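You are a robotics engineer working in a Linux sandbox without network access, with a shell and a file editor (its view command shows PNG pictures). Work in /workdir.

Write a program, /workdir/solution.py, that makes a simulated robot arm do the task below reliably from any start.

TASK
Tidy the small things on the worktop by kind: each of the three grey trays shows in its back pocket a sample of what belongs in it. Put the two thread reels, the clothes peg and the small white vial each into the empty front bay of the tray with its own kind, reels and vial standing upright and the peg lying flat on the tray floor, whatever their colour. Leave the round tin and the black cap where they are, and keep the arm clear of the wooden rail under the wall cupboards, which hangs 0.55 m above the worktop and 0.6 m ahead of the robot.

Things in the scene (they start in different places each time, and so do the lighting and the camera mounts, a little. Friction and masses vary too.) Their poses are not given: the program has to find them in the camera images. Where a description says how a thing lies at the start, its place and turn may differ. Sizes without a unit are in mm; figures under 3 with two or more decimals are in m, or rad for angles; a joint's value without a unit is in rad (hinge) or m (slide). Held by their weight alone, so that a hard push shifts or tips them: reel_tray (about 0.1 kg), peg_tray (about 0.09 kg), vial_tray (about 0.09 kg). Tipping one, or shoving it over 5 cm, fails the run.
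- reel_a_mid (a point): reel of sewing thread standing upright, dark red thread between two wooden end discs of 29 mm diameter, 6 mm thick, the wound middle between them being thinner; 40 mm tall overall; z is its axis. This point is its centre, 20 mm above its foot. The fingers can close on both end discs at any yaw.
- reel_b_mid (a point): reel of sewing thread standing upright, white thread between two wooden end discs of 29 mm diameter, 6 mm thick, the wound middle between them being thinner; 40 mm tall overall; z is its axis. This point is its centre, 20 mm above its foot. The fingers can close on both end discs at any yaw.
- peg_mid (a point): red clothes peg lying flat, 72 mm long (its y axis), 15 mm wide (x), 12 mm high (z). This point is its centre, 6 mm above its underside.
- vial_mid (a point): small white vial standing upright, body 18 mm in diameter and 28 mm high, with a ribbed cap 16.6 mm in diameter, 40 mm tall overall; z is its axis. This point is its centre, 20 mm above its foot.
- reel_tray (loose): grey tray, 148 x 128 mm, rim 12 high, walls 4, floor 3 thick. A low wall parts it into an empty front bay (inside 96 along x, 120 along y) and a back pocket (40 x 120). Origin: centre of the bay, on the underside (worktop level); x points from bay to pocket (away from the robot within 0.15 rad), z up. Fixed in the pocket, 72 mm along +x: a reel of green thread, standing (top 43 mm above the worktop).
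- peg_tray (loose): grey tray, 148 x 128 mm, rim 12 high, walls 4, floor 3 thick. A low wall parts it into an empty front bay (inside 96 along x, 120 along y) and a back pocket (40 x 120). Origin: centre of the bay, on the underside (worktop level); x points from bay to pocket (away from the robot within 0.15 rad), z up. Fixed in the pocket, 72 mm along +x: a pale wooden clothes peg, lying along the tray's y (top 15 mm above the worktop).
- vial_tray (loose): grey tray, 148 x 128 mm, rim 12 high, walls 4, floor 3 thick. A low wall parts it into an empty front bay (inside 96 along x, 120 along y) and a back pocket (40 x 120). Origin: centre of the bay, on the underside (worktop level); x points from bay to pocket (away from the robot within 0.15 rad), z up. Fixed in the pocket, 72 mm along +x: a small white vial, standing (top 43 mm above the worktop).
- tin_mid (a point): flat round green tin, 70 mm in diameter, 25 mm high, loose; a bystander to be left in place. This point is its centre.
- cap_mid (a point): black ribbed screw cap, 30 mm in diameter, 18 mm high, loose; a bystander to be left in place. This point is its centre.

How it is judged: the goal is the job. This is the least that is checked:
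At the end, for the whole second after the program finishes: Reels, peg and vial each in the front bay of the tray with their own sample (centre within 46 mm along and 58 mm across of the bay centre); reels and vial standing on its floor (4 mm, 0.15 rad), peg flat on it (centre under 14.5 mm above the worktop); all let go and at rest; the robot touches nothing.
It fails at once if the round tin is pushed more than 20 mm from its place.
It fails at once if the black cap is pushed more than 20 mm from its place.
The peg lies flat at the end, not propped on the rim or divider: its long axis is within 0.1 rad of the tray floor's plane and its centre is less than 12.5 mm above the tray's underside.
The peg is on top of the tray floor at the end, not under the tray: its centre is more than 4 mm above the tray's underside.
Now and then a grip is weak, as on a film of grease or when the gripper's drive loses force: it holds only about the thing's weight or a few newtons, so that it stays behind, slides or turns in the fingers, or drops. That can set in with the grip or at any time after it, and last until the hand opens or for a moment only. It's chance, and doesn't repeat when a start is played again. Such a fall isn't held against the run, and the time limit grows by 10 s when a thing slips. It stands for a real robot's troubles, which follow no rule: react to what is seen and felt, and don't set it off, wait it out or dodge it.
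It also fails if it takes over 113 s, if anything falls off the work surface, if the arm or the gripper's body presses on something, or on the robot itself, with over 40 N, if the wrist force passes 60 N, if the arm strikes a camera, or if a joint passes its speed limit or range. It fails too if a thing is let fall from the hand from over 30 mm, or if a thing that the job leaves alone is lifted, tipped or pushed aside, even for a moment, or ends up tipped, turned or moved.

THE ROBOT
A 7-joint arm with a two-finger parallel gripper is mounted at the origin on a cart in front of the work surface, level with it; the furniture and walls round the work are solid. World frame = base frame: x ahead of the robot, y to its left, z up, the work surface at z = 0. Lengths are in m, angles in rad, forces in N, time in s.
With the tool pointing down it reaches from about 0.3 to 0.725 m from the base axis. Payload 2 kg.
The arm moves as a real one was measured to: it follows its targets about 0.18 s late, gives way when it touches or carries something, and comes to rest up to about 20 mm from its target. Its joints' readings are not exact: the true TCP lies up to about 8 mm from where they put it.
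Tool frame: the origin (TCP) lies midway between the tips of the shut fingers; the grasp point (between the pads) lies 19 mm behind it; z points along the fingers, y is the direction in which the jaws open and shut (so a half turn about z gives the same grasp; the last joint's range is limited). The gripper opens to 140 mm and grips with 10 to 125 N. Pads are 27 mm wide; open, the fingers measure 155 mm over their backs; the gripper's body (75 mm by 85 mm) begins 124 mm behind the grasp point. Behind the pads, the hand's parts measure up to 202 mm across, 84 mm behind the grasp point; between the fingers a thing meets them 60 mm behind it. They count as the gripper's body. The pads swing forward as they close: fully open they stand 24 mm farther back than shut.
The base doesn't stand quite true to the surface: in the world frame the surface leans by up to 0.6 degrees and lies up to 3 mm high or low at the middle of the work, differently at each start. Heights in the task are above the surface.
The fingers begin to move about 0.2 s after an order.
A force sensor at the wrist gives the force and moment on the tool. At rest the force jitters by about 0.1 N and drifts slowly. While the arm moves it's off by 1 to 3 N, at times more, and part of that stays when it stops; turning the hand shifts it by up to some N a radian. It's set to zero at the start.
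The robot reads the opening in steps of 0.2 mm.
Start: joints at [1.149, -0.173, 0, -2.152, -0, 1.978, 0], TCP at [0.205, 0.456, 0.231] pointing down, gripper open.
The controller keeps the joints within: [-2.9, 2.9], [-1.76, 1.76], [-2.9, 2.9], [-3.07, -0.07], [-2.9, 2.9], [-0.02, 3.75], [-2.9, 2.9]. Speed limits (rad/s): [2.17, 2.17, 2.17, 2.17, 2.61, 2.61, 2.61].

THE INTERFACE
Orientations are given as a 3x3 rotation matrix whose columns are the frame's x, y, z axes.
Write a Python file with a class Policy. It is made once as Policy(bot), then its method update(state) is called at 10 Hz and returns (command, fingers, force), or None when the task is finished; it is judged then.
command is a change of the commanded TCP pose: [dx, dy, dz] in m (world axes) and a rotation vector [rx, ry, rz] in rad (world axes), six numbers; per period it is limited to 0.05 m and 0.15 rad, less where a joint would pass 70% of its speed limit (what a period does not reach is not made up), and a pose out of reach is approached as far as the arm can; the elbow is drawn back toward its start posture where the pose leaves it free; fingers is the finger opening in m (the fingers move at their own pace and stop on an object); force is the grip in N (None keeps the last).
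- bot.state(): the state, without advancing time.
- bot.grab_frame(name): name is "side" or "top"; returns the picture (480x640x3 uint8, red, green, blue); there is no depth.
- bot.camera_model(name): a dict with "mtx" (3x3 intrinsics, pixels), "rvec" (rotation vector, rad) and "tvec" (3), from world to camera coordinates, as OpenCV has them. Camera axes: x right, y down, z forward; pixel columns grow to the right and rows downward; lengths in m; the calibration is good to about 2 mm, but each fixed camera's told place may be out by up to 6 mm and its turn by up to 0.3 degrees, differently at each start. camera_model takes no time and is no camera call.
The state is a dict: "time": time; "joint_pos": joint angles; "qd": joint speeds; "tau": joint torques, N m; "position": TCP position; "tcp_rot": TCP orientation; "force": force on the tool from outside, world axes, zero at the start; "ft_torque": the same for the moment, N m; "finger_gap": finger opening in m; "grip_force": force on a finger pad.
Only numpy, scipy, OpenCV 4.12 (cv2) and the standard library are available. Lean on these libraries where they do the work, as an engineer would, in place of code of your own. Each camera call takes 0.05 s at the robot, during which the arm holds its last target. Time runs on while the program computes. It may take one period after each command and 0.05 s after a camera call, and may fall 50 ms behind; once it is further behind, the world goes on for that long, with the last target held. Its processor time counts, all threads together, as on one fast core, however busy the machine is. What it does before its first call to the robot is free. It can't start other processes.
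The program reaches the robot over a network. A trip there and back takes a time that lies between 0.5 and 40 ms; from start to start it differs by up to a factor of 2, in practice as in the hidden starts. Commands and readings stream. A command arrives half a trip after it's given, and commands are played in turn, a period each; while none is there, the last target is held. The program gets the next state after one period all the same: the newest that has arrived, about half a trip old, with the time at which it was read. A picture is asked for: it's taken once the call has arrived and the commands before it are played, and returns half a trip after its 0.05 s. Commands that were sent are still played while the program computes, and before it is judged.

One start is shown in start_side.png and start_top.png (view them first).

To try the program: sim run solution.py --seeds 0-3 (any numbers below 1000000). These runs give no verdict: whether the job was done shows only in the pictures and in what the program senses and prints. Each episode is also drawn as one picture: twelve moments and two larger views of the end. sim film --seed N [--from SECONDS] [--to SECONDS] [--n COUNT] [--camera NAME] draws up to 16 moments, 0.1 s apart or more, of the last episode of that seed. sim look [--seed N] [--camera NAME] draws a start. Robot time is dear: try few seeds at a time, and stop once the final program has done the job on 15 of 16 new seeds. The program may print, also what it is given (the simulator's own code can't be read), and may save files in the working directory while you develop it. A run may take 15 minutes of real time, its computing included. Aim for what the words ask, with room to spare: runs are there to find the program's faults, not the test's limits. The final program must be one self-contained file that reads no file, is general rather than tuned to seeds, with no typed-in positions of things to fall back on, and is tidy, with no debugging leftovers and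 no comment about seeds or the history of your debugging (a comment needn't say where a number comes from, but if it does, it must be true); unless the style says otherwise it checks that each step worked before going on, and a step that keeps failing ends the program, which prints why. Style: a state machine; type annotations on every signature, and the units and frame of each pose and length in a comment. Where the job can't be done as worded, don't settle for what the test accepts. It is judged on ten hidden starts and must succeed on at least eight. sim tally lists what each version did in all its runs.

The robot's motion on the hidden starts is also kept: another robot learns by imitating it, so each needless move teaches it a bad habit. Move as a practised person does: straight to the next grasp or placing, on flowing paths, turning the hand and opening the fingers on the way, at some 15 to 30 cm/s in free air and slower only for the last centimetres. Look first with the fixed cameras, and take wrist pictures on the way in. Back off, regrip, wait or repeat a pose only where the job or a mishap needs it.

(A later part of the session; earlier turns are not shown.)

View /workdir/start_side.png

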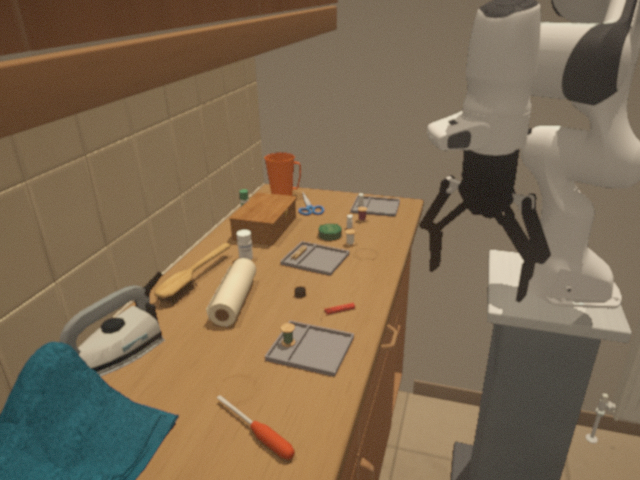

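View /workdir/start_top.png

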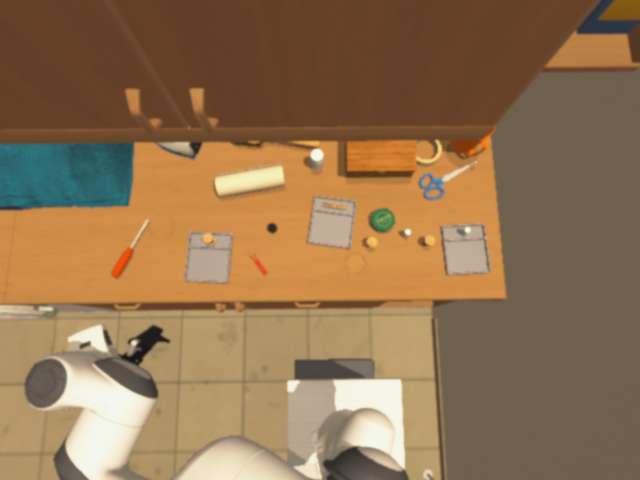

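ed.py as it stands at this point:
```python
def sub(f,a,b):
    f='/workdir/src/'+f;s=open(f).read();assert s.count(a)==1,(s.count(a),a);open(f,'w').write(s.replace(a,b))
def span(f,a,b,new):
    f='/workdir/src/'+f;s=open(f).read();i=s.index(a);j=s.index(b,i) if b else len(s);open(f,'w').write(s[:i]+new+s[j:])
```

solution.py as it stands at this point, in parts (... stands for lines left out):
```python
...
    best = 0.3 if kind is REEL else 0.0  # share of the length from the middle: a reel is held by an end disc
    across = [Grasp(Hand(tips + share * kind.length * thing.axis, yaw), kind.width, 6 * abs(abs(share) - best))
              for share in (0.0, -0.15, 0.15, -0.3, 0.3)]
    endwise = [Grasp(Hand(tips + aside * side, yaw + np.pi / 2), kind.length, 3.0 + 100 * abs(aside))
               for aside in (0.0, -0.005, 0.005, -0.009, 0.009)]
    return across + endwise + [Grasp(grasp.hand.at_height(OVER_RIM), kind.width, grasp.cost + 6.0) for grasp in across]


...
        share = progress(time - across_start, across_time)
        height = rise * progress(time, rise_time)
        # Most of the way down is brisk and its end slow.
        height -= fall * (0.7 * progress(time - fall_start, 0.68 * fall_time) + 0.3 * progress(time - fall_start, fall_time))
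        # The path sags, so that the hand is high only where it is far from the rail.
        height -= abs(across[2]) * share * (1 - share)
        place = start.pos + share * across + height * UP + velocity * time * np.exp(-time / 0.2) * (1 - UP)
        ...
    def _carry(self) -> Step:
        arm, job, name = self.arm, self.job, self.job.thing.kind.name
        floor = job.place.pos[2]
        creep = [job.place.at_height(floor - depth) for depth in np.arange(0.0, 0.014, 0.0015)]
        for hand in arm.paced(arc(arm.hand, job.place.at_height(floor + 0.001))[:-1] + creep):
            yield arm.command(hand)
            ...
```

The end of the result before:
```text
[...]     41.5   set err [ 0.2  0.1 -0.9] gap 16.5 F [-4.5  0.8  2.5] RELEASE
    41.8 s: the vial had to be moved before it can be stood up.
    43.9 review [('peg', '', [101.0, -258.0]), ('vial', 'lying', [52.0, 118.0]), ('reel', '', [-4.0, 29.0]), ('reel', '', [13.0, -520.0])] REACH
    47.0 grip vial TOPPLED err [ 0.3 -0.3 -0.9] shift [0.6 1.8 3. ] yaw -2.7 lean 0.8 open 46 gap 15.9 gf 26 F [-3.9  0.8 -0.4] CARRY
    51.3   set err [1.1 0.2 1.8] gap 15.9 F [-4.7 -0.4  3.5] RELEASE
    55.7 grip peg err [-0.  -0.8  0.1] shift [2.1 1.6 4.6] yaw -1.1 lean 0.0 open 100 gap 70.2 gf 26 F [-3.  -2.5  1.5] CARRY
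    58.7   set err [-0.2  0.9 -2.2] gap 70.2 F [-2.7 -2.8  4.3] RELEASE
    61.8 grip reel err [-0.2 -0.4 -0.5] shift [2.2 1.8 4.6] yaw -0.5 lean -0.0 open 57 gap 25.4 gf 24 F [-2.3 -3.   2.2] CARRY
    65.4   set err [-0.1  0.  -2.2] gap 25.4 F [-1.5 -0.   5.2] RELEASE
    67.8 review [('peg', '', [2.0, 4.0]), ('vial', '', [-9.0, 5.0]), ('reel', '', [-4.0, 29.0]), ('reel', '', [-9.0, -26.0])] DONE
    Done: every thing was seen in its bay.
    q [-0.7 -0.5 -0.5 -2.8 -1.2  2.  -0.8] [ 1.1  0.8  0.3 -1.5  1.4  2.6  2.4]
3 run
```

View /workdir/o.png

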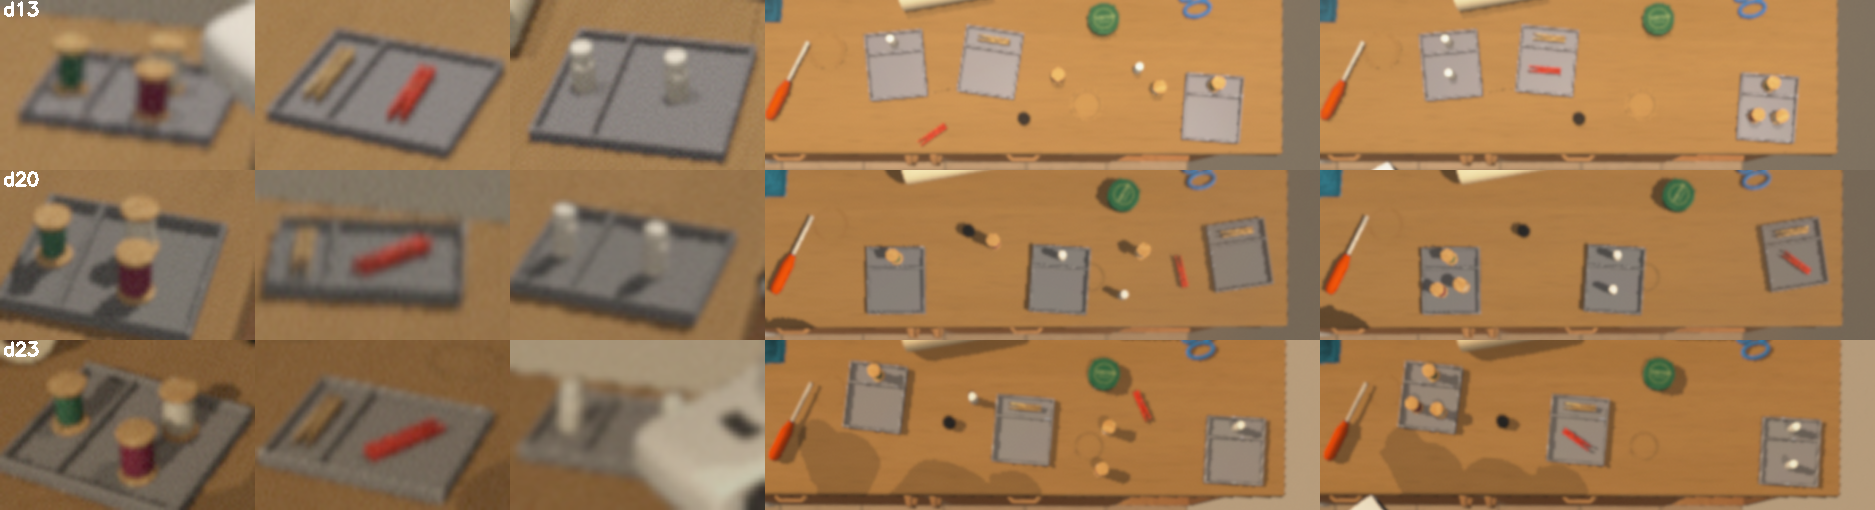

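```bash
cd /workdir; python3 - <<'E'
from ed import *
sub('d_plan.py','3.0 + 100 * abs(aside)','5.0 + 100 * abs(aside)');sub('d_plan.py','grasp.cost + 6.0','grasp.cost + 8.0')
sub('f_pol.py','np.arange(0.0, 0.014, 0.0015)','np.arange(0.0, 0.02, 0.0015)')
for n,d in dict(survey='Find the trays and the things, and begin the calibration, before the arm moves.',reach='Choose the next job and go to its grasp, sighting the hand on the way in.',grip='Close the fingers, and check by their gap and force that they hold the thing.',regrip='Go back down to the grasp and open the fingers, ready to close them again.',carry='Take the thing to its place, watching the grip, and lower it until it is felt to touch.',release='Let go, and go on at once unless the thing came down in a doubtful way.',review='Draw back until every thing is in view, and carry on with whatever is not sorted.').items():
    sub('f_pol.py',f'    def _{n}(self) -> Step:\n',f'    def _{n}(self) -> Step:\n        """{d}"""\n')
sub('e_arm.py','''        height -= fall * (0.7 * progress(time - fall_start, 0.68 * fall_time) + 0.3 * progress(time - fall_start, fall_time))''','''        height -= fall * (0.7 * progress(time - fall_start, 0.68 * fall_time)
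                          + 0.3 * progress(time - fall_start, fall_time))''')
E
cat src/*.py > solution.py; awk 'length>120{print FILENAME":"FNR}' src/*.py; cat solution.py | sed -n '1,420p'
```

```bash
cd /workdir; cat src/e_arm.py src/f_pol.py
```

```text
"""Sort two thread reels, a clothes peg and a vial into the trays that show their kind.

Units: m, rad, N and s; picture coordinates are in pixels.
Frames:
  arm    the base frame, as the joint readings give it.
  world  the true base frame.
  map    x and y as the top camera's told model gives them, z the height above the
         worktop. Things are found and moves are planned in this frame; `Calibration`
         learns the small shift from it to the arm frame by watching the arm.
  tool   origin at the TCP, z along the fingers, y along the jaws' travel.
  tray   origin under the centre of the bay, x toward the pocket, z up.
"""
from __future__ import annotations

import itertools
from collections import Counter, deque
from collections.abc import Generator, Iterable
from dataclasses import dataclass, replace
from enum import Enum, auto
from functools import cached_property
from typing import Any, NamedTuple

import cv2
import numpy as np
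from scipy import ndimage
from scipy.spatial.distance import cdist
from scipy.spatial.transform import Rotation

Array = np.ndarray
Command = tuple[Array, float, float]  # pose change (m, rad; arm frame), opening (m), grip (N)

cv2.setNumThreads(1)

UP = np.array([0.0, 0.0, 1.0])
PERIOD = 0.1  # s


# ---------------------------------------------------------------------------- geometry

class Pose(NamedTuple):
    """A position (m) and a 3x3 orientation; each use says in which frame."""
    pos: Array
    rot: Array

    def apply(self, points: Any) -> Array:
        """Points (m) from this pose's own frame into its parent frame."""
        return np.asarray(points) @ self.rot.T + self.pos

    def local(self, points: Any) -> Array:
        """Points (m) from the parent frame into this pose's own frame."""
        return (np.asarray(points) - self.pos) @ self.rot


def turn(vector: Array) -> Array:
    """Rotation matrix of a rotation vector (rad)."""
    return cv2.Rodrigues(np.asarray(vector, float))[0]


def offset(start: Pose, end: Pose) -> Array:
    """Shift (m) and rotation vector (rad) from one pose to another, in their common frame."""
    return np.r_[end.pos - start.pos, Rotation.from_matrix(end.rot @ start.rot.T).as_rotvec()]


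def moved(pose: Pose, change: Array) -> Pose:
    """A pose after a shift (m) and a turn (rad) given in its parent frame's axes."""
    return Pose(pose.pos + change[:3], turn(change[3:]) @ pose.rot)


def heading(yaw: float) -> Array:
    """Level unit vector, `yaw` (rad) from the x axis."""
    return np.array([np.cos(yaw), np.sin(yaw), 0.0])


def bearing(vector: Array) -> float:
    """Angle (rad) of a vector from the x axis, seen from above."""
    return float(np.arctan2(vector[1], vector[0]))


class Hand(NamedTuple):
    """A tool pose in the map frame: the TCP (m), the bearing of the tool's x axis (rad, not
    wrapped) and how far the wrist leans that way from straight above the TCP (rad)."""
    pos: Array
    yaw: float
    lean: float = 0.0

    def pose(self) -> Pose:
        """The same as a position and a matrix, map frame."""
        return Pose(self.pos, turn(self.yaw * UP) @ turn(np.array([0.0, self.lean, 0.0])) * [1, -1, -1])

    def at_height(self, height: float) -> Hand:
        """The same pose with the TCP `height` (m) above the worktop."""
        return self._replace(pos=np.append(self.pos[:2], height))

    def toward(self, other: Hand, share: float) -> Hand:
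        """The pose a `share` of the way to another (map frame)."""
        return Hand(*(mine + share * (theirs - mine) for mine, theirs in zip(self, other)))

    def wrist(self) -> Array:
        """Where the wrist is (m, map frame)."""
        return self.pose().apply([0.0, 0.0, -LINKS[-1][1]])

    def twist(self) -> float:
        """Roughly the last joint's angle (rad)."""
        return bearing(self.wrist()) - self.yaw


def box(low: Iterable[float], high: Iterable[float]) -> Array:
    """The eight corners (m) of an axis-aligned box."""
    return np.array(list(itertools.product(*zip(low, high))))


def circle(radius: float, z: float, count: int = 24) -> Array:
    """Points (m) on a circle about the z axis."""
    angles = np.linspace(0.0, 2 * np.pi, count, endpoint=False)
    return np.c_[radius * np.cos(angles), radius * np.sin(angles), np.full(count, z)]


# ---------------------------------------------------------------------------- the robot's shape

# Modified Denavit-Hartenberg rows: a (m), d (m), alpha (rad). The last ends at the TCP.
LINKS = ((0.0, 0.333, 0.0), (0.0, 0.0, -np.pi / 2), (0.0, 0.316, np.pi / 2),
         (0.0825, 0.0, np.pi / 2), (-0.0825, 0.384, -np.pi / 2), (0.0, 0.0, np.pi / 2),
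         (0.088, 0.350866, np.pi / 2))
# Working range (rad): well inside the limits, and short of a straight elbow or wrist.
JOINT_LOW = np.array([-2.5, -1.4, -2.5, -2.98, -2.4, 0.9, -2.7])
JOINT_HIGH = np.array([2.5, 1.3, 2.5, -0.8, 2.4, 2.85, 2.7])
PAD_HALF_WIDTH = 0.0135  # m
PAD_THICKNESS = 0.0075  # m
# Rim (m) of the dark cover on top of the wrist, in the tool frame with the last joint at zero.
WRIST_DISC = circle(0.0326, 0.0) @ turn(np.array([0.0, -0.16, 0.0])).T + [0.005, 0.004, -0.4185]
# Outermost points (m, tool frame) of the wrist, of the handle on the last link and of the fingers' knuckles.
HAND_OUTLINE = np.vstack([circle(0.048, -0.23), circle(0.048, -0.435), circle(0.092, -0.26)[1:6],
                          box((-0.02, -0.07, -0.17), (0.02, 0.07, -0.07))])


def link_frames(joints: Array) -> Array:
    """4x4 frames (m, base frame) of the seven links at these joint angles (rad)."""
    frames, frame = [], np.eye(4)
    for (a, d, alpha), angle in zip(LINKS, joints):
        c, s, ca, sa = np.cos(angle), np.sin(angle), np.cos(alpha), np.sin(alpha)
        frame = frame @ np.array([[c, -s, 0, a], [s * ca, c * ca, -sa, -d * sa],
                                  [s * sa, c * sa, ca, d * ca], [0, 0, 0, 1]])
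        frames.append(frame)
    return np.array(frames)


def tool_pose(joints: Array) -> Pose:
    """The tool's pose (arm frame) at these joint angles (rad)."""
    frame = link_frames(joints)[-1]
    return Pose(frame[:3, 3], frame[:3, :3])


def jacobian(frames: Array, point: Array) -> Array:
    """6x7 motion (m, rad; base axes) per joint radian of a `point` (m) that moves with the hand."""
    axes = frames[:, :3, 2]
    return np.vstack([np.cross(axes, point - frames[:, :3, 3]).T, axes.T])


def solve_joints(joints: Array, pose: Pose) -> Array:
    """Joint angles (rad) for a tool `pose` (base frame) close to that at `joints`, the third joint kept still."""
    for _ in range(2):
        rates = jacobian(link_frames(joints), pose.pos) * (np.arange(7) != 2)
        joints = joints + np.linalg.pinv(rates) @ offset(tool_pose(joints), pose)
    return joints


def pad_setback(gap: float) -> float:
    """How far (m) the fingertips stand behind the TCP at an opening `gap` (m)."""
    return float(0.0999 - np.sqrt(0.1 ** 2 - (gap / 2 - 0.005) ** 2))


def finger_solids(gap: float) -> list[Array]:
    """Corners (m, tool frame) of the convex parts of both fingers at an opening `gap` (m)."""
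    def bar(start: Array, end: Array, half_width: float, radius: float) -> Array:
        ring = circle(radius, 0.0, 8)[:, :2]
        side = np.vstack([start + ring, end + ring])
        return np.vstack([np.insert(side, 0, x, axis=1) for x in (-half_width, half_width)])

    tip = -pad_setback(gap)
    inner_root, outer_root = np.array([0.0127, -0.1733]), np.array([0.0296, -0.1798])  # y, z
    swing = np.array([gap / 2 - 0.005, 0.0999 + tip])
    knuckle = outer_root + 0.195 * swing + 0.225 * np.array([swing[1], -swing[0]])
    parts = [box((-0.0115, gap / 2 + 0.0015, tip - 0.066), (0.0115, gap / 2 + 0.005, tip)),
             box((-0.0115, gap / 2 + 0.0015, tip - 0.066), (0.0115, gap / 2 + 0.009, tip - 0.030)),
             bar(inner_root, inner_root + swing, 0.0125, 0.004),
             bar(inner_root + swing, outer_root + swing, 0.011, 0.0045),
             bar(knuckle, outer_root + swing, 0.011, 0.0045)]
    return parts + [part * [1, -1, 1] for part in parts]


# ---------------------------------------------------------------------------- cameras

class Camera:
    """A fixed pinhole camera, as its model is told."""

    def __init__(self, model: dict[str, Any]) -> None:
        self.matrix = np.asarray(model["mtx"], float)
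        self.rot = turn(np.ravel(model["rvec"]))
        self.centre = -self.rot.T @ np.ravel(model["tvec"])  # m, world frame

    def project(self, points: Array) -> Array:
        """Pixels of points (m, world frame)."""
        rays = (points - self.centre) @ (self.matrix @ self.rot).T
        return rays[..., :2] / rays[..., 2:]

    def at_height(self, points: Array, height: float) -> Array:
        """Points (m, world frame) slid along their lines of sight to z = `height` (m)."""
        rays = points - self.centre
        return self.centre + rays * (height - self.centre[2]) / rays[..., 2:]


def peak(score: Array) -> tuple[Array, float]:
    """Sub-pixel place (column, row) and value of a score picture's maximum."""
    _, best, _, (col, row) = cv2.minMaxLoc(score)
    place = np.array([col, row], float)
    if 0 < col < score.shape[1] - 1 and 0 < row < score.shape[0] - 1:
        for axis, (a, b, c) in enumerate((score[row, col - 1:col + 2], score[row - 1:row + 2, col])):
            place[axis] += 0.5 * (c - a) / max(2 * b - a - c, 1e-9)
    return place, best


def edges(picture: Array) -> Array:
    """Two-channel gradient of a one-channel picture."""
    return np.dstack([cv2.Sobel(picture, cv2.CV_32F, 1, 0), cv2.Sobel(picture, cv2.CV_32F, 0, 1)])


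def match_outline(feature: Array, shapes: list[Array], focus: Array, reach: int) -> tuple[Array, float]:
    """Shift (pixels, up to `reach`) that lays convex `shapes` (pixels) on a region where
    `feature` is high, and how well the edges then agree (at most 1; 0 if not found).
    Only the rectangle round the `focus` pixels is compared."""
    low = np.floor(focus.min(0)).astype(int) - 4
    size = np.ceil(focus.max(0)).astype(int) + 5 - low
    first, last = low - reach, low + size + reach
    if (first < 0).any() or (last > feature.shape[::-1]).any():
        return np.zeros(2), 0.0
    fine = 6
    canvas = np.zeros(size[::-1] * fine, np.uint8)
    for shape in shapes:
        outline = np.round((shape - low + 0.5) * fine - 0.5).astype(np.int32)
        cv2.fillConvexPoly(canvas, cv2.convexHull(outline), 255)
    template = cv2.resize(canvas, tuple(size), interpolation=cv2.INTER_AREA).astype(np.float32)
    window = feature[first[1]:last[1], first[0]:last[0]].astype(np.float32)
    place, quality = peak(cv2.matchTemplate(edges(window), edges(cv2.GaussianBlur(template, (0, 0), 0.7)),
                                            cv2.TM_CCORR_NORMED))
    shift = place - reach
    return shift, quality if np.abs(shift).max() < reach else 0.0


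# ---------------------------------------------------------------------------- things and trays

class Kind(NamedTuple):
    """A kind of thing. Sizes are in m, as it is meant to rest."""
    name: str
    count: int
    width: float  # between the jaws
    length: float  # along its axis
    height: float
    tip_height: float  # of the fingertips above its underside when gripped


REEL = Kind("reel", 2, 0.029, 0.040, 0.040, 0.004)
PEG = Kind("peg", 1, 0.015, 0.072, 0.012, 0.004)
VIAL = Kind("vial", 1, 0.018, 0.040, 0.040, 0.006)
KINDS = (REEL, PEG, VIAL)

TRAY_LOW, TRAY_HIGH = (-0.052, -0.064, 0.0), (0.096, 0.064, 0.012)  # m, tray frame
TRAY_BODY = box(TRAY_LOW, TRAY_HIGH)
BAY_HALF = np.array([0.048, 0.060])  # m, tray x and y
POCKET_X = 0.072  # m, tray frame
TRAY_FLOOR = 0.003  # m above the worktop
REACH = 0.735  # m from the base axis: nothing farther out can be gripped


@dataclass(frozen=True, eq=False)
class Thing:
    """A thing to sort: its centre (m) and unit long axis, map frame."""
    kind: Kind
    centre: Array
    axis: Array

    def toppled(self) -> bool:
        """Whether it lies on its side but ought to stand."""
        return self.kind is not PEG and self.axis[2] < 0.5

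    @cached_property
    def surface(self) -> Array:
        """Points (m, map frame) on its surface."""
        across = heading(bearing(self.axis) + np.pi / 2)
        frame = Pose(self.centre, np.c_[across, np.cross(self.axis, across), self.axis])
        return frame.apply(np.vstack([circle(self.kind.width / 2, share * self.kind.length, 12)
                                      for share in np.linspace(-0.5, 0.5, 5)]))


def sample(tray: Pose, kind: Kind) -> Thing:
    """The sample in the pocket of a tray (map frame)."""
    return Thing(kind, tray.apply([POCKET_X, 0.0, TRAY_FLOOR + kind.height / 2]),
                 tray.rot[:, 1] if kind is PEG else UP)


def tray_surface(tray: Pose, kind: Kind) -> Array:
    """Points (m, map frame) on a tray's walls and on its sample."""
    (x0, y0, _), (x1, y1, z) = TRAY_LOW, TRAY_HIGH
    walls = [np.linspace((x, y0, z), (x, y1, z), 17) for x in (x0, -BAY_HALF[0], BAY_HALF[0], x1)]
    walls += [np.linspace((x0, y, z), (x1, y, z), 19) for y in (y0, -BAY_HALF[1], BAY_HALF[1], y1)]
    return np.vstack([tray.apply(np.vstack(walls)), sample(tray, kind).surface])


def support(place: Array, trays: Iterable[Pose]) -> float:
    """Height (m) of what a thing at `place` (m, map frame) rests on."""
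    inside = ((TRAY_LOW < tray.local(place)) & (tray.local(place) < TRAY_HIGH) for tray in trays)
    return TRAY_FLOOR if any(test[:2].all() for test in inside) else 0.0


class Failure(Exception):
    """The job cannot go on; the message says why."""


# ---------------------------------------------------------------------------- the worktop from above

CELL = 0.002  # m, side of a cell of the plan view
CELLS = np.stack(np.meshgrid(np.arange(0.34, 0.79, CELL), np.arange(-0.56, 0.68, CELL), 0.0,
                             indexing="ij"), -1)[:, :, 0]  # m, map frame; rows run along x


def disc(radius: float) -> Array:
    """Round mask of `radius` (m) in plan cells."""
    span = np.arange(-int(radius / CELL), int(radius / CELL) + 1) * CELL
    return (np.hypot(*np.meshgrid(span, span)) <= radius).astype(np.uint8)


def spot_contrast(feature: Array, radius: float) -> Array:
    """By how much `feature` falls, nearly all the way round, across a circle of `radius` (m) about each cell."""
    inner, outer = (np.round(circle(r, 0.0, 16)[:, :2] / CELL).astype(int) for r in (radius - 0.0055, radius + 0.005))
    least = second = third = np.full_like(feature, np.inf)
    for near, far in zip(inner, outer):
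        fall = np.roll(feature, near, (0, 1)) - np.roll(feature, far, (0, 1))
        least, second, third = np.minimum(least, fall), np.clip(fall, least, second), np.clip(fall, second, third)
    return (second + third) / 2


def blobs(mask: Array) -> list[Array]:
    """The cells' places (m, map frame) in each connected patch of a mask, largest first."""
    count, labels = cv2.connectedComponents(mask.astype(np.uint8))
    places, owners = CELLS[labels > 0], labels[labels > 0]
    return sorted((places[owners == i] for i in range(1, count)), key=len, reverse=True)


def extent(places: Array) -> tuple[float, float, Array]:
    """Length and width (m) and unit long axis of the rectangle most like a patch of cells."""
    spread, axes = np.linalg.eigh(np.cov(places[:, :2].T, bias=True))
    width, length = np.sqrt(12 * np.abs(spread))
    return length, width, np.append(axes[:, 1], 0.0)


class PlanView:
    """A top picture laid onto the worktop's plane, its colours as log ratios to the bare wood."""

    def __init__(self, picture: Array, camera: Camera, joints: Array) -> None:
        self.camera = camera
        pixels = camera.project(CELLS).astype(np.float32)
        colour = np.log(cv2.remap(picture, pixels, None, cv2.INTER_CUBIC).astype(np.float32) + 4)
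        colour -= np.median(colour[::3, ::3], axis=(0, 1))
        self.light = colour[..., 1].copy()
        self.green = colour[..., 1] - colour[..., 0]  # these two barely change in shadow
        self.blue = colour[..., 2] - colour[..., 0]
        self.white = colour[..., 2].copy()
        self.grey = np.clip(self.blue, 0.1, 0.7) * (self.green < 0.6)
        self.wood = (np.abs(self.green) < 0.13) & (np.abs(self.blue) < 0.3) & (self.light > -0.9)
        lit = self.wood & (self.light > -0.18)  # unlike the drawer fronts below the edge
        worktop = np.outer(ndimage.binary_fill_holes(lit.mean(1) > 0.25),
                           ndimage.binary_fill_holes(self.wood.mean(0) > 0.35))
        self.visible = ndimage.binary_erosion(worktop, iterations=2) & ~self._arm(joints)

    def cover(self, points: Array, margin: float = 0.0) -> Array:
        """Mask of the cells behind the convex hull of points (m, map frame), grown by `margin` (m)."""
        cells = (self.camera.at_height(points, 0.0) - CELLS[0, 0])[:, 1::-1] / CELL
        hull = cv2.convexHull(np.round(cells).astype(np.int32))
        mask = cv2.fillConvexPoly(np.zeros(CELLS.shape[:2], np.uint8), hull, 1)
        return cv2.polylines(mask, [hull], True, 1, 1 + 2 * round(margin / CELL)) > 0

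    def _arm(self, joints: Array) -> Array:
        """Mask of the cells that the arm hides at these joint angles (rad)."""
        frames = link_frames(joints)
        elbow, wrist, tcp = frames[[3, 5, 6], :3, 3]
        flange, crown = (tcp - back * frames[6, :3, 2] for back in (0.22, 0.43))
        limbs = ((elbow, wrist, 0.075), (wrist, crown, 0.05), (crown, flange, 0.05), (flange, tcp, 0.045),
                 (flange, flange, 0.1),
                 (wrist, wrist + 0.08 * frames[4, :3, 1], 0.055))
        return np.any([self.cover(np.vstack([a + circle(radius, 0.0), b + circle(radius, 0.0)]))
                       for a, b, radius in limbs], axis=0)

    def _spots(self, score: Array, floor: float) -> list[tuple[int, int]]:
        """Cells of the separate maxima of `score` that exceed `floor`, best first."""
        labels, count = ndimage.label(ndimage.binary_dilation(score > floor, iterations=2))
        return sorted(ndimage.maximum_position(score, labels, range(1, count + 1)), key=lambda cell: -score[cell])

    def _fit(self, feature: Array, points: Array, reach: int) -> tuple[Array, float]:
        """Shift (m, map frame) that best lays a convex body's points (m) on `feature`, and its quality."""
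        border = 25
        cells = (self.camera.at_height(points, 0.0) - CELLS[0, 0])[:, 1::-1] / CELL + border
        shift, quality = match_outline(np.pad(feature, border, "edge"), [cells], cells, reach)
        return np.array([shift[1], shift[0], 0.0]) * CELL, quality

    def _tray_cells(self, tray: Pose, margin: float = 0.0) -> Array:
        """Mask of the cells behind a tray (map frame), grown by `margin` (m)."""
        return self.cover(tray.apply(TRAY_BODY), margin)

    def shows(self, tray: Pose) -> bool:
        """Whether a tray (map frame) is in full view."""
        return bool(self.visible[self._tray_cells(tray)].mean() > 0.97)

    def fit_tray(self, guess: Pose) -> Pose:
        """The pose (map frame) of the tray that is within about 0.02 m and 0.2 rad of a `guess`."""
        middle = TRAY_BODY.mean(0)
        rots = [turn(yaw * UP) @ guess.rot for yaw in np.linspace(-0.21, 0.21, 15)]
        poses = [Pose(guess.apply(middle) - rot @ middle, rot) for rot in rots]
        shifts, qualities = zip(*(self._fit(self.grey, pose.apply(TRAY_BODY), 11) for pose in poses))
        best = int(np.argmax(qualities))
        return Pose(poses[best].pos + shifts[best], rots[best]) if qualities[best] > 0.3 else guess
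```

```text


# ---------------------------------------------------------------------------- moving

# m above the worktop. At this height a carried thing clears the samples (0.043 m), and the
# top of the wrist, 0.435 m above the TCP, passes under the rail (0.55 m).
TRAVEL_HEIGHT = 0.075
INNER_REACH = 0.33  # m from the base axis that paths keep outside
JOINT_RATE = 1.45  # rad/s
RAMP = 0.5  # s to reach SPEED or TURN_RATE
GRIP = 25.0  # N


def progress(time: float, duration: float) -> float:
    """Share done at `time` (s) of a move lasting `duration` (s) whose speed swells and dies away smoothly."""
    def covered(t: float) -> float:
        t = max(t, 0.0)
        return t - ramp / 2 if t > ramp else (t - ramp / np.pi * np.sin(np.pi * t / ramp)) / 2

    ramp = min(RAMP, duration / 2)
    return (covered(time) - covered(time - duration + ramp)) / (duration - ramp)


def glide(start: Hand, goal: Hand) -> list[Hand]:
    """One pose (map frame) per period along a short straight way; none if there is no way to go."""
    count = int(3.0 * np.sqrt(np.linalg.norm(goal.pos - start.pos)) / PERIOD)
    return [start.toward(goal, progress(step * PERIOD, count * PERIOD)) for step in range(1, count + 1)]


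def arc(start: Hand, goal: Hand, velocity: Array | float = 0.0) -> list[Hand]:
    """One pose (map frame) per period: up, across and down, each blending into the next.
    A `velocity` (m/s) that the hand has at the start fades out on the way."""
    rise, fall = max(TRAVEL_HEIGHT - start.pos[2], 0.0), max(TRAVEL_HEIGHT - goal.pos[2], 0.0)
    across = goal.pos - start.pos + (fall - rise) * UP
    yaw, lean = goal.yaw - start.yaw, goal.lean - start.lean
    cruise = max(np.linalg.norm(across) / SPEED, (abs(yaw) + 1.8 * abs(lean)) / TURN_RATE,
                 np.linalg.norm(goal.wrist() - start.wrist()) / (1.2 * SPEED),
                 0.85 * abs(goal.twist() - start.twist()) / TURN_RATE, 0.01)
    across_time = cruise + RAMP if cruise > RAMP else 2 * np.sqrt(cruise * RAMP)
    rise_time, fall_time = PERIOD + 2.2 * np.sqrt(rise), PERIOD + 3.9 * np.sqrt(fall)
    across_start = 0.5 * (rise_time - PERIOD)
    fall_start = across_start + max(across_time - 0.2 * fall_time, 0.0)
    poses = []
    for time in np.arange(PERIOD, fall_start + fall_time + PERIOD / 2, PERIOD):
        share = progress(time - across_start, across_time)
        height = rise * progress(time, rise_time)
        # Most of the way down is brisk and its end slow.
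        height -= fall * (0.7 * progress(time - fall_start, 0.68 * fall_time)
                          + 0.3 * progress(time - fall_start, fall_time))
        # The path sags, so that the hand is high only where it is far from the rail.
        height -= abs(across[2]) * share * (1 - share)
        place = start.pos + share * across + height * UP + velocity * time * np.exp(-time / 0.2) * (1 - UP)
        place[:2] *= max(1.0, INNER_REACH / np.hypot(*place[:2]))
        poses.append(Hand(place, start.yaw + share * yaw, start.lean + share * lean))
    return poses[:-1] + [goal]


def joint_lead(frames: Array, speed: Array, acceleration: Array, direction: Array) -> Array:
    """By how much (rad) the joints' targets must lead for the arm, with its links at `frames`
    (m, base frame), to move at `speed` (rad/s) and `acceleration` (rad/s^2) against friction.

    The model, springs and dampers at the joints and the flange, was fitted to recorded moves.
    Only the ratios of its figures matter.
    """
    flange = jacobian(frames, frames[6, :3, 3] - 0.244 * frames[6, :3, 2])
    elbow = jacobian(frames, frames[3, :3, 3])[:3] * (np.arange(7) < 3)
    wrist = jacobian(frames, frames[5, :3, 3])[:3] * (np.arange(7) < 4)
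    shifts, turns = flange[:3].T @ flange[:3], flange[3:].T @ flange[3:]
    stiffness = np.diag([40.0, 21.9, 58.7, 10.6, 12.2, 11.9, 2.0]) + 142 * shifts + 4.2 * turns
    damping = np.diag([5.5, 4.05, 7.3, 2.24, 1.22, 0.97, 0.22]) + 10.5 * shifts + 0.52 * turns
    inertia = 0.02 * np.eye(7) + 0.5 * shifts + 3.7 * elbow.T @ elbow + 1.7 * wrist.T @ wrist
    friction = np.array([0.20, 0.49, 0.10, 0.30, 0.23, 0.28, 0.06]) * direction
    imbalance = np.array([0.0, -0.41, 0.0, 0.11, 0.0, 0.0, 0.0])
    return np.linalg.solve(stiffness, damping @ speed + inertia @ acceleration + friction + imbalance)


class Arm:
    """Makes the arm follow poses in the map frame, making up for where it falls short of its targets."""
    LAG = 0.18  # s by which the arm follows its aims
    GAIN = np.array([0.25] * 3 + [0.12] * 3)  # share of the remaining error taken out per period

    def __init__(self, state: dict[str, Any], calibration: Calibration) -> None:
        self.calibration = calibration
        self.state = state
        self.hand = Hand(np.array(state["position"]), bearing(state["tcp_rot"][:, 0]))  # last asked for, map frame
        self.motion = np.zeros(6)  # m and rad by which that pose last moved, map frame
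        self.opening = float(state["finger_gap"])  # m, as ordered
        self.target = Pose(np.array(state["position"]), np.array(state["tcp_rot"]))  # as commanded, arm frame
        self.aims = deque([(state["time"], self.target)], maxlen=8)  # targets without their lead, arm frame
        self.direction = np.zeros(7)  # -1 to 1: which way each joint last moved
        self.shortfall = np.zeros(6)  # m and rad, arm frame: from the aim to where the arm goes
        self.shift = np.zeros(3)  # m, from the map frame to the arm frame

    def position(self) -> Array:
        """Where the TCP is (m, map frame)."""
        return self.state["position"] - self.shift

    def gap(self) -> float:
        """The opening of the fingers (m)."""
        return float(self.state["finger_gap"])

    def sense(self, state: dict[str, Any]) -> None:
        """Take in a new state."""
        self.state = state
        times = [time for time, _ in self.aims]
        errors = np.array([offset(aim, Pose(state["position"], state["tcp_rot"])) for _, aim in self.aims])
        moments = state["time"] - self.LAG + np.array([PERIOD, 0.0, -PERIOD])
        lagged = np.array([np.interp(moments, times, column) for column in errors.T])
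        correction = self.GAIN * (lagged[:, 1] - self.shortfall)
        # Along the way the arm is moving, its error is mostly lag, and is left alone.
        for part, slow in ((slice(0, 3), 0.01), (slice(3, 6), 0.03)):
            way = (lagged[part, 0] - lagged[part, -1]) / slow
            self.shortfall[part] += correction[part] - way * (way @ correction[part]) / (1 + way @ way)
        self.shortfall[:3] = np.clip(self.shortfall[:3], -0.03, 0.03)  # never wind up against an obstacle

    def command(self, hand: Hand) -> Command:
        """The command that moves the arm on to `hand` (map frame)."""
        joints = self.state["joint_pos"]
        motion = offset(self.hand.pose(), hand.pose())
        self.shift += 0.5 * (self.calibration.shift(hand.pos, joints) - self.shift)
        aim = moved(hand.pose(), np.r_[self.shift, 0.0, 0.0, 0.0] - self.shortfall)
        begins = max(self.state["time"], self.aims[-1][0] - PERIOD / 2)
        self.aims.append((begins + PERIOD, aim))

        # The target is the previous pose, plus the lead needed to pass through it toward this one.
        frames = link_frames(joints)
        rates = jacobian(frames, self.state["position"])
        inverse = np.linalg.pinv(rates, rcond=0.02)
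        elbow_drift = self.state["qd"] - inverse @ rates @ self.state["qd"]
        speed = inverse @ (motion + self.motion) / (2 * PERIOD)
        self.direction = np.clip(self.direction + (speed + elbow_drift) * PERIOD / 0.003, -1.0, 1.0)
        lead = joint_lead(frames, speed + elbow_drift, inverse @ (motion - self.motion) / PERIOD ** 2, self.direction)
        self.hand, self.motion = hand, motion

        change = offset(self.target, moved(aim, rates @ lead - motion))
        change /= max(1.0, np.linalg.norm(change[:3]) / 0.049, np.linalg.norm(change[3:]) / 0.149)
        self.target = moved(self.target, change)
        return change, self.opening, GRIP

    def paced(self, path: list[Hand]) -> Iterable[Hand]:
        """The poses of a path (map frame), with more put in between where a joint would turn too fast."""
        done = -1.0  # how far along the path, in its own periods
        start = self.hand
        while done < len(path) - 1:
            index = int(done + 1)
            motion = offset((path[index - 1] if index else start).pose(), path[index].pose())
            rates = jacobian(link_frames(self.state["joint_pos"]), self.state["position"])
            haste = np.abs(np.linalg.pinv(rates) @ motion).max() / (JOINT_RATE * PERIOD)
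            done = min(done + 1.0 / max(1.0, haste), len(path) - 1)
            index = int(np.ceil(done))
            yield path[index].toward(path[index - 1] if index else start, index - done)

    def stop(self, lift: float) -> None:
        """Ask from now on for the height at which the arm is, plus `lift` (m)."""
        self.hand, self.motion = self.hand.at_height(self.position()[2] + lift), np.zeros(6)

    def hold(self) -> Command:
        """The command to stay at the last pose asked for."""
        return self.command(self.hand)


# ---------------------------------------------------------------------------- the state machine

class Phase(Enum):
    """The states of the program."""
    SURVEY = auto()  # find the trays and the things
    REACH = auto()  # bring the open fingers round the next thing
    GRIP = auto()  # close them and feel the thing
    REGRIP = auto()  # the grip failed on the spot: let go and take hold anew
    CARRY = auto()  # take the thing to its bay and lower it until it touches
    RELEASE = auto()  # open the fingers
    REVIEW = auto()  # draw back and see where everything is, at the end or after a mishap
    DONE = auto()


Step = Generator[Command, None, Phase]  # yields a command per period, returns the next state

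MAX_TRIES = 5  # of one step with one kind of thing
EMPTY = 0.004  # m: fingers closer than this hold nothing
WEAK_GRIP = 0.2 * GRIP  # N
TOUCH = 2.5  # N of extra upward force that means contact, when creeping
BUMP = 7.0  # N, the same at speed


class Policy:
    """Looks, takes one thing after another to its bay, and looks again to make sure."""

    def __init__(self, bot: Any) -> None:
        self.bot = bot
        self.top = Camera(bot.camera_model("top"))
        self.calibration = Calibration(self.top, Camera(bot.camera_model("side")))
        self.arm = Arm(bot.state(), self.calibration)
        self.scene: Scene
        self.job: Job
        self.lifts: deque[float] = deque(maxlen=11)  # N, the latest upward forces on the tool
        self.mishaps: Counter[str] = Counter()
        self.commands = self._run()

    def update(self, state: dict[str, Any]) -> Command | None:
        """The command for this period; None once the program has ended."""
        self.arm.sense(state)
        self.lifts.append(state["force"][2])
        return next(self.commands, None)

    def _run(self) -> Generator[Command, None, None]:
        """Go from state to state until the job is done or cannot be."""
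        steps = {Phase.SURVEY: self._survey, Phase.REACH: self._reach, Phase.GRIP: self._grip,
                 Phase.REGRIP: self._regrip, Phase.CARRY: self._carry, Phase.RELEASE: self._release,
                 Phase.REVIEW: self._review}
        phase = Phase.SURVEY
        try:
            while phase is not Phase.DONE:
                phase = yield from steps[phase]()
            print("Done: every thing was seen in its bay.")
        except Failure as failure:
            print(f"Stopped in {phase.name}: {failure}.")

    # ---- helpers

    def _mishap(self, what: str, remedy: Phase) -> Phase:
        """Note what went wrong and go on to the `remedy`, unless it keeps going wrong."""
        self.mishaps[what] += 1
        if self.mishaps[what] >= MAX_TRIES:
            raise Failure(f"{what}, {MAX_TRIES} times")
        print(f"{self.arm.state['time']:.1f} s: {what}.")
        return remedy

    def _picture(self, camera: str) -> tuple[Array, Array]:
        """A picture, and the joint angles (rad) at the start of the 0.05 s that it took."""
        picture = self.bot.grab_frame(camera)
        self.arm.state = state = self.bot.state()
        return picture, state["joint_pos"] - 0.05 * state["qd"]

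    def _touching(self, goal: Hand) -> bool:
        """Whether the hand, on its way down to `goal` (map frame), has met something."""
        way = self.arm.position() - goal.pos
        if np.linalg.norm(way[:2]) > 0.015 or self.arm.motion[2] > 0.0:
            return False
        *_, before, now = np.array(self.lifts) - np.median(self.lifts)
        return bool(now > TOUCH if way[2] < 0.006 else now > BUMP and before > TOUCH)

    def _open(self, opening: float) -> Generator[Command, None, None]:
        """Open the fingers to `opening` (m) and wait until they have let go."""
        self.arm.opening = opening
        for _ in range(20):
            yield self.arm.hold()
            if self.arm.gap() > opening - 0.008:
                return
        raise Failure("the fingers do not open")

    # ---- states

    def _survey(self) -> Step:
        """Find the trays and the things, and begin the calibration, before the arm moves."""
        top, joints = self._picture("top")
        self.scene = Scene(PlanView(top, self.top, joints))
        if not self.scene.unsorted():
            yield self.arm.hold()
            return self._mishap("nothing to sort is in view", Phase.SURVEY)
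        side, _ = self._picture("side")
        self.calibration.see_trays(side, self.scene.trays.values())
        self.calibration.see_wrist(top, joints)
        self.calibration.see_fingers(side, joints, self.arm.gap())
        return Phase.REACH

    def _reach(self) -> Step:
        """Choose the next job and go to its grasp, sighting the hand on the way in."""
        arm = self.arm
        self.job = self.scene.next_job(arm.hand)
        name, grasp = self.job.thing.kind.name, self.job.grasp
        cameras = ["top", "side"]  # one picture of the hand from each as it starts down
        for hand in arm.paced(arc(arm.hand, grasp.hand) + [grasp.hand] * 12):
            if arm.position()[2] > 0.05:
                arm.opening = grasp.opening
            if cameras and arm.motion[2] < 0.0 and np.linalg.norm((arm.hand.pos - grasp.hand.pos)[:2]) < 0.002:
                if cameras.pop(0) == "top":
                    self.calibration.see_wrist(*self._picture("top"))
                else:
                    self.calibration.see_fingers(*self._picture("side"), arm.gap())
            yield arm.command(hand)
            error = arm.position() - grasp.hand.pos
            if self._touching(grasp.hand):
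                arm.stop(0.002)
                if error[2] > 0.007:
                    return self._mishap(f"the fingers met something above the {name}", Phase.REVIEW)
                return Phase.GRIP
            if hand.pos[2] < grasp.hand.pos[2] + 0.0003 and np.linalg.norm(error[:2]) < 0.003 and error[2] < 0.004:
                return Phase.GRIP
        return self._mishap(f"the hand did not arrive at the {name}", Phase.REVIEW)

    def _grip(self) -> Step:
        """Close the fingers, and check by their gap and force that they hold the thing."""
        arm, grasp, name = self.arm, self.job.grasp, self.job.thing.kind.name
        opening, arm.opening = arm.opening, 0.0
        for _ in range(15):
            before = arm.gap()
            yield arm.hold()
            if arm.gap() < opening - 0.003 and abs(before - arm.gap()) < 0.001:
                break
        if not EMPTY < arm.gap() < grasp.width + 0.004:
            yield from self._open(grasp.opening)
            return self._mishap(f"the fingers did not close on the {name}", Phase.REVIEW)
        if arm.state["grip_force"] < WEAK_GRIP:
            return self._mishap(f"the grip on the {name} is weak", Phase.REGRIP)
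        return Phase.CARRY

    def _regrip(self) -> Step:
        """Go back down to the grasp and open the fingers, ready to close them again."""
        arm, goal = self.arm, self.job.grasp.hand
        for hand in glide(arm.hand, goal):
            yield arm.command(hand)
            if self._touching(goal):
                arm.stop(0.001)
                break
        if arm.gap() < EMPTY:
            return self._mishap(f"the {self.job.thing.kind.name} slipped out", Phase.REVIEW)
        yield from self._open(min(self.job.release, self.job.grasp.opening))
        for hand in glide(arm.hand, goal):
            yield arm.command(hand)
        return Phase.GRIP

    def _carry(self) -> Step:
        """Take the thing to its place, watching the grip, and lower it until it is felt to touch."""
        arm, job, name = self.arm, self.job, self.job.thing.kind.name
        floor = job.place.pos[2]
        creep = [job.place.at_height(floor - depth) for depth in np.arange(0.0, 0.02, 0.0015)]
        for hand in arm.paced(arc(arm.hand, job.place.at_height(floor + 0.001))[:-1] + creep):
            yield arm.command(hand)
            if arm.gap() < EMPTY:
                return self._mishap(f"the {name} slipped out", Phase.REVIEW)
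            lifting_off = arm.motion[2] > 0.0 and hand.pos[2] < 0.045
            if lifting_off and arm.state["grip_force"] < WEAK_GRIP:
                arm.stop(0.004)
                return self._mishap(f"the grip on the {name} is weak", Phase.REGRIP)
            if self._touching(job.place):
                arm.stop(0.0005)
                return Phase.RELEASE
        arm.stop(0.0)
        return self._mishap(f"the {name} was not felt to touch down", Phase.RELEASE)

    def _release(self) -> Step:
        """Let go, and go on at once unless the thing came down in a doubtful way."""
        job = self.job
        yield from self._open(job.release)
        self.scene.things = [job.result if thing is job.thing else thing for thing in self.scene.things]
        if abs(self.arm.position()[2] - job.place.pos[2]) > 0.007:
            return self._mishap(f"the {job.thing.kind.name} came to rest at an unexpected height", Phase.REVIEW)
        if job.result.toppled():
            return self._mishap(f"the {job.thing.kind.name} had to be moved before it can be stood up", Phase.REVIEW)
        return Phase.REACH if self.scene.unsorted() else Phase.REVIEW

    def _review(self) -> Step:
        """Draw back until every thing is in view, and carry on with whatever is not sorted."""
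        arm, scene = self.arm, self.scene
        expected = scene.things
        for lookout in scene.lookouts(arm.hand):
            for hand in arm.paced(arc(arm.hand, lookout, arm.motion[:3] / PERIOD)):
                yield arm.command(hand)
            seen: list[Thing] = []
            for _ in range(8):  # a toppled thing may still be rolling
                yield arm.hold()
                picture, joints = self._picture("top")
                scene.refresh(PlanView(picture, self.top, joints), expected)
                if all(any(np.linalg.norm(thing.centre - old.centre) < 0.001 for old in seen)
                       for thing in scene.things if thing.toppled()):
                    break
                seen = scene.things
            if not scene.missing():
                break
        if scene.unsorted():
            names = " and ".join(thing.kind.name for thing in scene.unsorted())
            return self._mishap(f"still to be sorted: {names}", Phase.REACH)
        if scene.missing():
            raise Failure(f"not to be seen within reach: {' and '.join(scene.missing())}")
        return Phase.DONE
```

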